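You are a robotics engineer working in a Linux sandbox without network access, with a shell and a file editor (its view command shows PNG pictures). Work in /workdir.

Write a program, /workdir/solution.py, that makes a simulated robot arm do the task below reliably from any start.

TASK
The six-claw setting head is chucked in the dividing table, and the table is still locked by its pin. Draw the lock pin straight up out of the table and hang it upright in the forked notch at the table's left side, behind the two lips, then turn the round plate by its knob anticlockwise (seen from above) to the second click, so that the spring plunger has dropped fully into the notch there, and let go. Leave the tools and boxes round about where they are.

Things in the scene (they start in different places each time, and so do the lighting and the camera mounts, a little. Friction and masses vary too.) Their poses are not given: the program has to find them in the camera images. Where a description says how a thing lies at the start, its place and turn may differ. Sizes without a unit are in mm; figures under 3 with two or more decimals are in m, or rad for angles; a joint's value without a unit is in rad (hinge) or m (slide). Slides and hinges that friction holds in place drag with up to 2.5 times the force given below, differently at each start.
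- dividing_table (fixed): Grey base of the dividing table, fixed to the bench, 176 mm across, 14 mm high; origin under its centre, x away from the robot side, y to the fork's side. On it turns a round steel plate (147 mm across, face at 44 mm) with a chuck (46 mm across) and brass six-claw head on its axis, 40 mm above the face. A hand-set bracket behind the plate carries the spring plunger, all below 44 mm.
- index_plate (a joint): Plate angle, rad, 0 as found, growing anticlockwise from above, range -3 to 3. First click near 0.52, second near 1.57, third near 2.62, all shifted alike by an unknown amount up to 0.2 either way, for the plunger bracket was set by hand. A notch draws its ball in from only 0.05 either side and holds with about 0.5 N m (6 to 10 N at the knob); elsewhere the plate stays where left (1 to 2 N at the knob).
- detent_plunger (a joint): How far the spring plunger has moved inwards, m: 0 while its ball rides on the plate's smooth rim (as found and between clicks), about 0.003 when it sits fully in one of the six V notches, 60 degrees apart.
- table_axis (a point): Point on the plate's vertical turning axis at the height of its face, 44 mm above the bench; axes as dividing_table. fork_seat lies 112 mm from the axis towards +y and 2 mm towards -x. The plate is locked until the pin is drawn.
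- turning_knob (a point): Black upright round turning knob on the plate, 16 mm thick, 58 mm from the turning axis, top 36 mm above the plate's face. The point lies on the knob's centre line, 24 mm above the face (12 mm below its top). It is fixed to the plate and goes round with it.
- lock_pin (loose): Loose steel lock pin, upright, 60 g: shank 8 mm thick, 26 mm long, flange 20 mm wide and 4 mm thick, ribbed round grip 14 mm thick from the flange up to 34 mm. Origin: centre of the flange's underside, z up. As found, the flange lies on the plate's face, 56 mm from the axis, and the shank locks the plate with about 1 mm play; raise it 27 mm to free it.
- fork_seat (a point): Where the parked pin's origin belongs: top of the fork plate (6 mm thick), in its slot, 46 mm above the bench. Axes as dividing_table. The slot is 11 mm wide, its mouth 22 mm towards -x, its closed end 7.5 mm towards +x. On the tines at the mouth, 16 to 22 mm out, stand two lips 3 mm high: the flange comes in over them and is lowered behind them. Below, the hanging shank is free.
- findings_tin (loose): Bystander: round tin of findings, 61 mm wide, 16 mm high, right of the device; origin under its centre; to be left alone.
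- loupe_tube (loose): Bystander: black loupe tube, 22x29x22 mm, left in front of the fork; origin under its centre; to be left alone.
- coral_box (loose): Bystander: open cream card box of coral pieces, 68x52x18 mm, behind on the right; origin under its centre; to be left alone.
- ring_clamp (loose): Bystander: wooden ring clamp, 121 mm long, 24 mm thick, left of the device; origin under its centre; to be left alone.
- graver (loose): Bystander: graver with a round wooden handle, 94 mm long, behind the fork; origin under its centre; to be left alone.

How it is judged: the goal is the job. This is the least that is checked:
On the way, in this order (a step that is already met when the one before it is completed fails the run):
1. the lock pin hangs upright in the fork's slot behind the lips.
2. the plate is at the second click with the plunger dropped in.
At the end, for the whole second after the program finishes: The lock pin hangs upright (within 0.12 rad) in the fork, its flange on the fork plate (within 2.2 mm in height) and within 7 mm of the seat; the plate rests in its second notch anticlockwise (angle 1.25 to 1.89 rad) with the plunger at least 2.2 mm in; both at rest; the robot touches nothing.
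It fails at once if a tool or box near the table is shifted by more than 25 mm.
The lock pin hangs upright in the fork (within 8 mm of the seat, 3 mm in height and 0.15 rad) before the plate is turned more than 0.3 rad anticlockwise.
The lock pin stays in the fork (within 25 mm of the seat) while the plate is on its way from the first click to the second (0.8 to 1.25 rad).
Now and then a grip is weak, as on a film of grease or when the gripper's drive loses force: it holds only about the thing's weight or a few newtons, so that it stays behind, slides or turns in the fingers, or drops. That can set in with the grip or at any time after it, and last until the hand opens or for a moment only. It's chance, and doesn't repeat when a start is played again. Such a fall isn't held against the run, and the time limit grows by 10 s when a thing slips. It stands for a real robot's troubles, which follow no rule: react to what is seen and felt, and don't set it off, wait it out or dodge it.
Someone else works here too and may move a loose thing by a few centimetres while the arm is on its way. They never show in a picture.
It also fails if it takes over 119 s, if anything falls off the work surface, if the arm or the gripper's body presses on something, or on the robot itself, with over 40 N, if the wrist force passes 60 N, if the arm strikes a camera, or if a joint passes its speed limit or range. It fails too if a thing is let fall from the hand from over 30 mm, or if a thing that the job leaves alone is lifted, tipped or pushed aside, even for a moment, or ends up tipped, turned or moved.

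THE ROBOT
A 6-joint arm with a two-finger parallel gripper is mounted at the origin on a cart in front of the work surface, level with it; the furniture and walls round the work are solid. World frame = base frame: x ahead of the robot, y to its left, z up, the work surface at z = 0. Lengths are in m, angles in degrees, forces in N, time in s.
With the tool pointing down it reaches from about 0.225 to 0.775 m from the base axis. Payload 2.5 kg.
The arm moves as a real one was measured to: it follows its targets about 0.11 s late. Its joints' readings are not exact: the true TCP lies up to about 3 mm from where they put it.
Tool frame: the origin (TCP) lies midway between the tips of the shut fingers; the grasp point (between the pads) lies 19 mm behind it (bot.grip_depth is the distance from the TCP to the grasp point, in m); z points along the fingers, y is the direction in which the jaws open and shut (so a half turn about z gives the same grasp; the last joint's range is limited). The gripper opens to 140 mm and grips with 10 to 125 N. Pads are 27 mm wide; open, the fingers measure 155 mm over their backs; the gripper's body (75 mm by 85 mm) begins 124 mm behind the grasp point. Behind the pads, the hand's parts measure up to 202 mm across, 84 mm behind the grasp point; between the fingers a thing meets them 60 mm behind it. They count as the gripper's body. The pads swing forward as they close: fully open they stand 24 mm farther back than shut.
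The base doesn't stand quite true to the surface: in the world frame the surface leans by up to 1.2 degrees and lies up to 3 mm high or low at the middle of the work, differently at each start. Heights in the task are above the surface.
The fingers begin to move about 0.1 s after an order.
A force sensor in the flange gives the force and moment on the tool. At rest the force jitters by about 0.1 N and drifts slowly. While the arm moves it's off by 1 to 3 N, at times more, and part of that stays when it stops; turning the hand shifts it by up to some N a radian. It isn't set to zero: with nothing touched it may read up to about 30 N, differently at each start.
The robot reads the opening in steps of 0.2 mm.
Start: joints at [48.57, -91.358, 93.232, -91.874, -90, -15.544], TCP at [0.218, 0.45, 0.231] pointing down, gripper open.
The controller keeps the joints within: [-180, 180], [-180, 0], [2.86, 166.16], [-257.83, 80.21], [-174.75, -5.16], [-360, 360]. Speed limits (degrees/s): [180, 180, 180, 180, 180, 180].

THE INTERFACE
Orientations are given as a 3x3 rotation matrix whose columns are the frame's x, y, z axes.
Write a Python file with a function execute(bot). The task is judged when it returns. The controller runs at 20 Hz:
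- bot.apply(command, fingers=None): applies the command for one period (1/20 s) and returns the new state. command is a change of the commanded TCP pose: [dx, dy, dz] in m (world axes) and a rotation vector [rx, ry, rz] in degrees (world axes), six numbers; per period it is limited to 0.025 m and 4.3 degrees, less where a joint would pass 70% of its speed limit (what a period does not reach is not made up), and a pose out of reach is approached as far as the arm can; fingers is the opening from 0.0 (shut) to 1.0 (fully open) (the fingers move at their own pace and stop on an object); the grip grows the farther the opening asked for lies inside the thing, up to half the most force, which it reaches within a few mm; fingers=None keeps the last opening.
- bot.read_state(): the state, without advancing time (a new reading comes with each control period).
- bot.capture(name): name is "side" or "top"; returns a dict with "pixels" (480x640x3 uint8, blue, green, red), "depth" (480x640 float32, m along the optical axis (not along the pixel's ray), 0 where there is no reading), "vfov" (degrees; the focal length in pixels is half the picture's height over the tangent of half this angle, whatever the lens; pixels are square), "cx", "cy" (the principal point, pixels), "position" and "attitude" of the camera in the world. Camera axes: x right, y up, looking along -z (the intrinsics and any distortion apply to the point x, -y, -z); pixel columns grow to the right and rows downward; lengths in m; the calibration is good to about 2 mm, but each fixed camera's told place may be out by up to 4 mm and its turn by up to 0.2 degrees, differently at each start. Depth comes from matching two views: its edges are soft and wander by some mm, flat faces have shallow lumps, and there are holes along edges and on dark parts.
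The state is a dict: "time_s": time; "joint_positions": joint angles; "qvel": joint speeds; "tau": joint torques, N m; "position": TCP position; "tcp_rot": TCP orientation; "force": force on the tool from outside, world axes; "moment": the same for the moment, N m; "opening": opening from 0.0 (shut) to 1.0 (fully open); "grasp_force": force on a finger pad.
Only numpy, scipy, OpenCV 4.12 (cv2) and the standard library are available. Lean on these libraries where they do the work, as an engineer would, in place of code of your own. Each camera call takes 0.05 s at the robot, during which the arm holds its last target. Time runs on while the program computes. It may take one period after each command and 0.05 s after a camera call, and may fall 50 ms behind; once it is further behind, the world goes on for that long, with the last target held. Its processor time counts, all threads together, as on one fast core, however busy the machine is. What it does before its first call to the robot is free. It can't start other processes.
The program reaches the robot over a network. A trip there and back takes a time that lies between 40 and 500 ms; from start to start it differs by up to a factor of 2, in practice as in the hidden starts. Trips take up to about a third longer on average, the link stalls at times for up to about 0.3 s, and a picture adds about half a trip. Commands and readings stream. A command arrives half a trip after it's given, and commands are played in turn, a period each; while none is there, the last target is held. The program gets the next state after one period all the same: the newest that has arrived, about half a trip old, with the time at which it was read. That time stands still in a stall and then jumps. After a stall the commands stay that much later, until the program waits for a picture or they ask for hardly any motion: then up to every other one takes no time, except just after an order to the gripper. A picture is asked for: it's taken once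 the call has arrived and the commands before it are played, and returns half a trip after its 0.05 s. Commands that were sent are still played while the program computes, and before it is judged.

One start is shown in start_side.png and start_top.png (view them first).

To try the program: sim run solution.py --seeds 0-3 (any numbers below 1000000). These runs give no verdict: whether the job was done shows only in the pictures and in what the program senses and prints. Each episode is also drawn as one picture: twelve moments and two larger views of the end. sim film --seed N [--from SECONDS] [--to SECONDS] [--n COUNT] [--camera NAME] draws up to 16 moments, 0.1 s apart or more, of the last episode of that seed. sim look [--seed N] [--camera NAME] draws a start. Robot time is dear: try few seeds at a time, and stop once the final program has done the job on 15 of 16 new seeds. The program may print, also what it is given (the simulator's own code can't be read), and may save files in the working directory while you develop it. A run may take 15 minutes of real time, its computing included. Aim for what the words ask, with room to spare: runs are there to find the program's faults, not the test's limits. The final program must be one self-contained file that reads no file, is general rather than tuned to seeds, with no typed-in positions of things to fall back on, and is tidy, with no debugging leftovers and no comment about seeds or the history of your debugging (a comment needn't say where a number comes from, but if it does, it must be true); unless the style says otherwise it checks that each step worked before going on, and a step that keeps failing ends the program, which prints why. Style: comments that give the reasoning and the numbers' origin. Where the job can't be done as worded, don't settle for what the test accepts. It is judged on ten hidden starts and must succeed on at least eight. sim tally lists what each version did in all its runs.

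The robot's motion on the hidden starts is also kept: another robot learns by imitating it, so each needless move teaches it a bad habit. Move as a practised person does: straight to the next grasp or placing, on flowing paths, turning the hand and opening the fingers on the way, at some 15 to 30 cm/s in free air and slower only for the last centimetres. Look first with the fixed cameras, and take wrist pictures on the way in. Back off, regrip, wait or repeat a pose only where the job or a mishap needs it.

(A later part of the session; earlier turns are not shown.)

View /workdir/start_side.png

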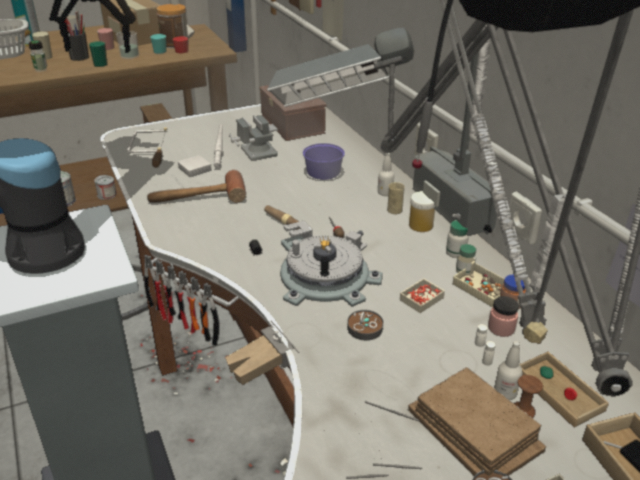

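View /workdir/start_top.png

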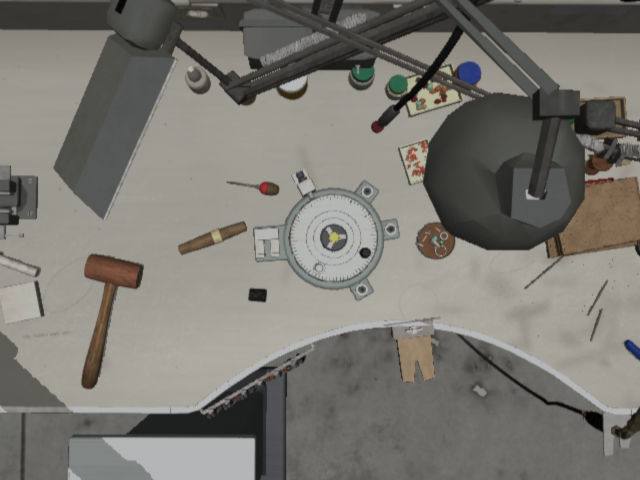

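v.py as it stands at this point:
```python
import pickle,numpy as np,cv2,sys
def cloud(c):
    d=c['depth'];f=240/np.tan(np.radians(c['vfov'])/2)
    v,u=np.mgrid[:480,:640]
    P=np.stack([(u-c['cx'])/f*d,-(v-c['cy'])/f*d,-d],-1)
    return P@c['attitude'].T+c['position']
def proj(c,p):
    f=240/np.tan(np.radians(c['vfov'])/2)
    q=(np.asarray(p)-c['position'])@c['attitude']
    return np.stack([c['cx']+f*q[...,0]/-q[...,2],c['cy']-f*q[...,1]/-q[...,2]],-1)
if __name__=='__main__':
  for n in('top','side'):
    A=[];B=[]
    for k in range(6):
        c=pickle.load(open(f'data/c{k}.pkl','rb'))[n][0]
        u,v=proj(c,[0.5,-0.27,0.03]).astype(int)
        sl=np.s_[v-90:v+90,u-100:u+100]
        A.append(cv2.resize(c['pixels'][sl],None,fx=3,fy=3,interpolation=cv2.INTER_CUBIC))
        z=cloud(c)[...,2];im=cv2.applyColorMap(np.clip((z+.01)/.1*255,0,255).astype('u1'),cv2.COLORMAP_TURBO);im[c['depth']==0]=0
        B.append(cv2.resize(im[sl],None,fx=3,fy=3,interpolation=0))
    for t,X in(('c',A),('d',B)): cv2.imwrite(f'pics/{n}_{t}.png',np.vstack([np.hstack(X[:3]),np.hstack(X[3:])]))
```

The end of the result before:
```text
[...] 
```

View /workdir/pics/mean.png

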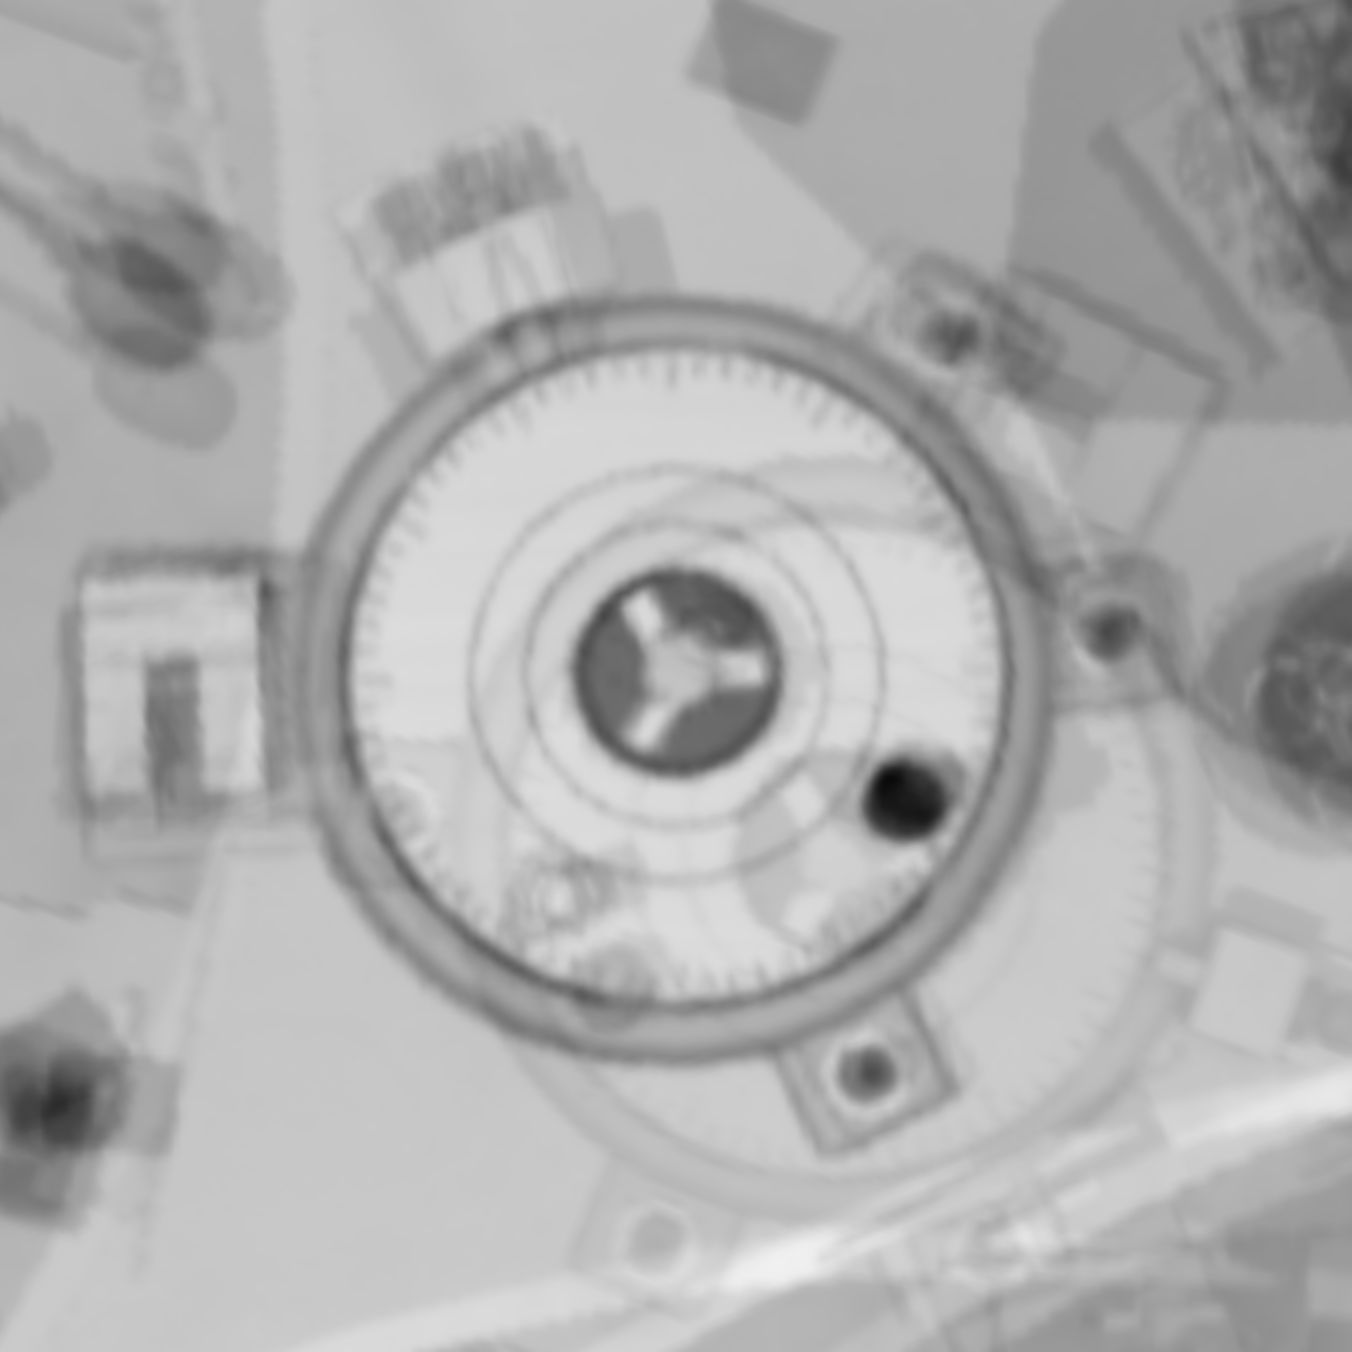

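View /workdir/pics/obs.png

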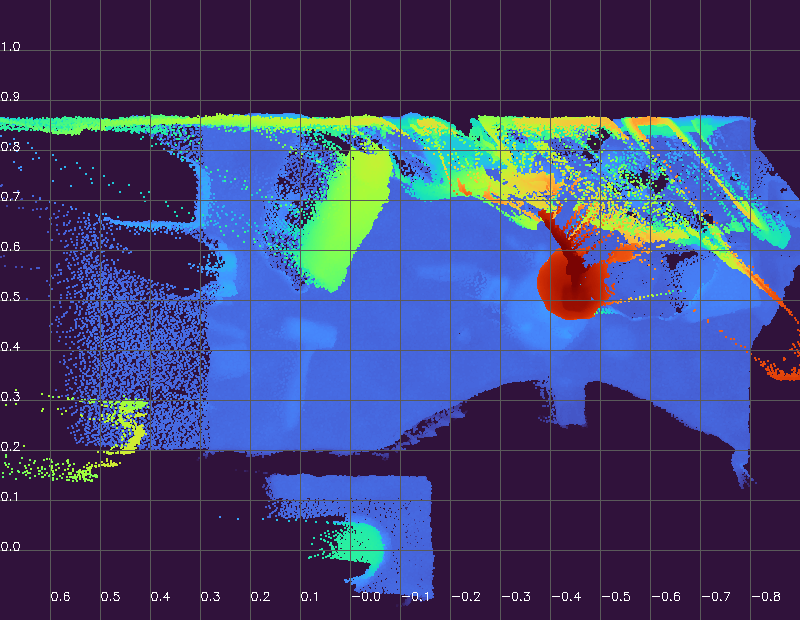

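```bash
cd /workdir; cat > g2.py <<'E'
from v import *
from scipy import ndimage as ni, optimize as op
from scipy.spatial.transform import Rotation as Rot
import time,glob
def samp(c,img,P,o=1):
    uv=proj(c,P); return ni.map_coordinates(img,[uv[...,1],uv[...,0]],order=o)
def plane(c):
    P=cloud(c)[c['depth']>0]
    P=P[(abs(P[:,2])<.025)&(P[:,0]>.3)&(P[:,0]<.75)&(abs(P[:,1]+.25)<.4)][::5]
    A=np.c_[P[:,0]-.5,P[:,1]+.27,np.ones(len(P))];m=np.ones(len(P),bool)
    for t in(.008,.005,.004,.004,.004):
        w=np.linalg.lstsq(A[m],P[m,2],rcond=None)[0];m=abs(A@w-P[:,2])<t
    return w
def pose(D):
    c=D['top'][0];w=plane(c);w2=(w+plane(D['side'][0]))/2
    P=cloud(c);h=P[...,2]-(w[0]*(P[...,0]-.5)+w[1]*(P[...,1]+.27)+w[2])
    m=((h>.03)&(h<.09)).astype('f4');ker=cv2.getStructuringElement(cv2.MORPH_ELLIPSE,(89,89)).astype('f4')
    k2=cv2.getStructuringElement(cv2.MORPH_ELLIPSE,(121,121)).astype('f4')*-1;k2[16:-16,16:-16]+=2*ker
    s=cv2.filter2D(m,-1,k2);v,u=np.unravel_index(s.argmax(),s.shape)
    o=np.r_[P[v,u,:2],0]
    L=Rot.from_rotvec([w2[1],-w2[0],0]).as_matrix()
    g=np.log(c['pixels'].astype('f4').mean(2)+10)
    ridge=cv2.GaussianBlur(g,(0,0),1.6)-cv2.GaussianBlur(g,(0,0),.6); ridge=np.clip(ridge,-.06,.06)
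    th=np.linspace(0,2*np.pi,720,endpoint=False)
    def ring(o,r,z,th=th): 
        r=np.atleast_1d(r)[:,None];return o+np.stack([r*np.cos(th),r*np.sin(th),z+0*r*th],-1)@L.T
    def cost(x): return -samp(c,ridge,ring(o+[x[0]/1e3,x[1]/1e3,0],np.array([.0335,.0457])*(1+x[2]/50),.044,th[::4])).mean()
    x=min([np.array([a,b,0],float) for a in range(-12,13) for b in range(-12,13)],key=cost)
    r=op.minimize(cost,x,method='Nelder-Mead',options=dict(initial_simplex=x+np.r_[np.zeros((1,3)),np.eye(3)*.5],xatol=.01));x=r.x;o=o+[x[0]/1e3,x[1]/1e3,0]
    p=samp(c,g,ring(o,np.arange(.053,.063,.001),.08)).mean(0);p=ni.gaussian_filter1d(p,10,mode='wrap');a=th[p.argmin()]
    t=samp(c,ridge,ring(o,np.arange(.067,.071,.0005),.044)).mean(0);F=np.fft.rfft(t)
    ph=np.degrees(-np.angle(F[72])/72)
    yaw=np.degrees(a)-241; d=(ph-yaw+2.5)%5-2.5
    print(o.round(4),x.round(2),round(r.fun,4),'yaw',yaw,'tick',round(d,2),abs(F[72]).round(1))
    return c,g,o,L@Rot.from_euler('z',yaw+d,degrees=True).as_matrix()
def rect(c,g,o,R,z,cx,cy,half,res):
    a=np.arange(half,-half-1e-9,-res);X,Y=np.meshgrid(cx+a,cy+a,indexing='ij')
    return np.exp(samp(c,g,o+np.stack([X,Y,X*0+z],-1)@R.T,3))
if __name__=='__main__':
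  rows=[]
  for k in range(6):
    c,g,o,R=pose(pickle.load(open(f'data/c{k}.pkl','rb')))
    row=[]
    for z,cx,cy in[(.046,-.002,.112),(.078,-.05,.025),(.08,-.028,-.051),(.02,-.09,-.043),(.02,.01,-.098),(.02,.076,-.062),(.04,.095,.04)]:
        im=rect(c,g,o,R,z,cx,cy,.03,.00025)[:240,:240];im=np.clip((im-20)*1.3,0,255).astype('u1');im=cv2.cvtColor(im,8)
        im[120,::4]=(0,0,255);im[::4,120]=(0,0,255);row.append(im)
    rows.append(np.hstack(row))
  cv2.imwrite('pics/parts.png',np.vstack(rows))
E
python3 g2.py
```

View /workdir/pics/parts.png

```text
[ 0.4814 -0.2565  0.    ] [1.21 1.31 0.05] -0.0254 yaw -17.0 tick 0.58 6.6
[ 0.471  -0.3061  0.    ] [-1.28 -2.03 -0.13] -0.0258 yaw 1.4999999999999716 tick -2.03 7.4
[ 0.4806 -0.3948  0.    ] [-1.04 -2.61  0.04] -0.0315 yaw -23.0 tick -1.54 7.9
[ 0.5139 -0.365   0.    ] [ 1.59 -2.44 -0.03] -0.0383 yaw -1.5 tick -0.2 6.7
[ 0.4297 -0.2943  0.    ] [7.31 1.68 0.38] -0.0026 yaw 100.0 tick -2.43 0.7
[ 0.4908 -0.2773  0.    ] [ 0.53  1.22 -0.05] -0.0372 yaw -19.5 tick 2.5 8.6
```

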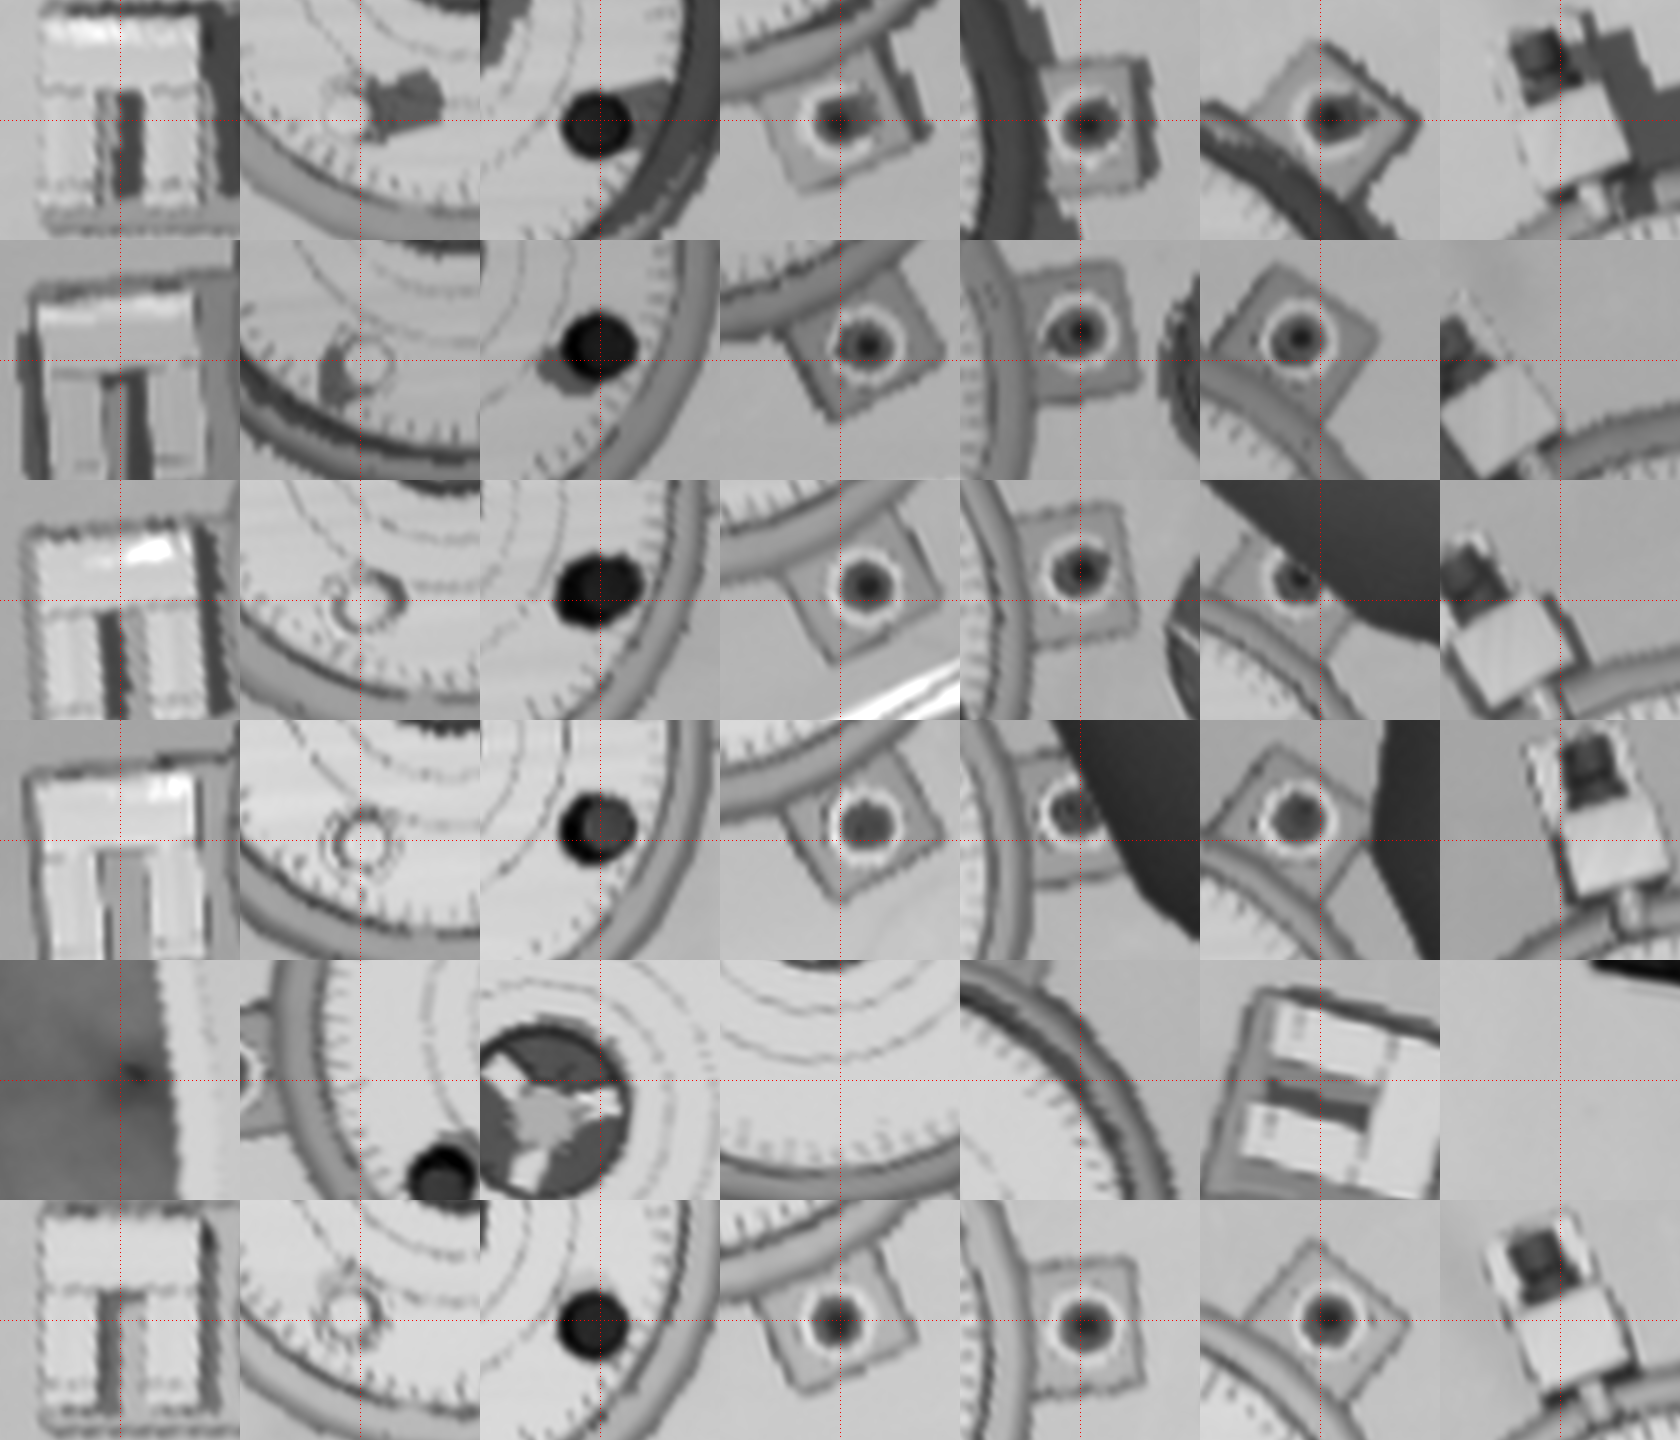

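```bash
cd /workdir; python3 - <<'E'
s=open('g2.py').read()
s=s.replace("o=np.r_[P[v,u,:2],0]","o=np.r_[np.median(P[v-5:v+6,u-5:u+6,:2].reshape(-1,2),0),0]")
s=s.replace("yaw=np.degrees(a)-241;","""blob=cv2.GaussianBlur(g,(0,0),3)-cv2.GaussianBlur(g,(0,0),1.5)
    b=samp(c,blob,ring(o,.0978,.02))[0];sc=sum(np.roll(b,-int(q*2)) for q in(205,275,320));yy=np.degrees(th);sc[abs((yy-(np.degrees(a)-240)+180)%360-180)>8]=-9
    yaw=yy[sc.argmax()];""")
s=s[:s.index("if __name__")]
s+='''
if __name__=='__main__':
  rows=[];parts=[(.046,-.002,.112),(.078,-.05,.025),(.046,-.05,.025),(.08,-.029,-.0502),(.02,-.0886,-.0413),(.02,.0085,-.0974),(.02,.075,-.0629)]
  acc=[[] for p in parts]
  for k in range(6):
    c,g,o,R=pose(pickle.load(open(f'data/c{k}.pkl','rb')))
    row=[]
    for i,(z,cx,cy) in enumerate(parts):
        im=rect(c,g,o,R,z,cx,cy,.03,.00025)[:240,:240];acc[i].append(im)
        im=np.clip((im-20)*1.3,0,255).astype('u1');im=cv2.cvtColor(im,8)
        im[120,::4]=(0,0,255);im[::4,120]=(0,0,255);row.append(im)
    rows.append(np.hstack(row))
  cv2.imwrite('pics/parts.png',np.vstack(rows))
  out=[]
  for a in acc[:4]:
    im=np.median([x/np.percentile(x,80) for x in a],0);im=cv2.resize(np.clip((im-.5)*430,0,255).astype('u1'),None,fx=3,fy=3);im=cv2.cvtColor(im,8)
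    for q in range(1,720,60): im[q,::6]=(0,0,255);im[::6,q]=(0,0,255)
    im[361,:]=(0,200,0);im[:,361]=(0,200,0);out.append(im)
  cv2.imwrite('pics/mean.png',np.vstack([np.hstack(out[:2]),np.hstack(out[2:])]))
'''
open('g2.py','w').write(s)
E
python3 g2.py
```

View /workdir/pics/parts.png

View /workdir/pics/mean.png

```text
[ 0.4814 -0.2565  0.    ] [1.27 1.36 0.05] -0.0254 yaw 343.5 tick 0.08 6.6
[ 0.471  -0.3061  0.    ] [-1.28 -2.02 -0.13] -0.0258 yaw 4.5 tick -0.03 7.4
[ 0.4806 -0.3948  0.    ] [-0.95 -3.    0.04] -0.0315 yaw 340.5 tick -0.04 7.9
[ 0.5139 -0.365   0.    ] [ 1.49 -2.33 -0.03] -0.0383 yaw 3.5 tick -0.2 6.7
[ 0.4715 -0.3267  0.    ] [-0.95  0.93 -0.31] -0.0329 yaw 351.0 tick 0.28 5.3
[ 0.4908 -0.2773  0.    ] [ 0.59  1.21 -0.05] -0.0372 yaw 343.0 tick -0.0 8.6
```

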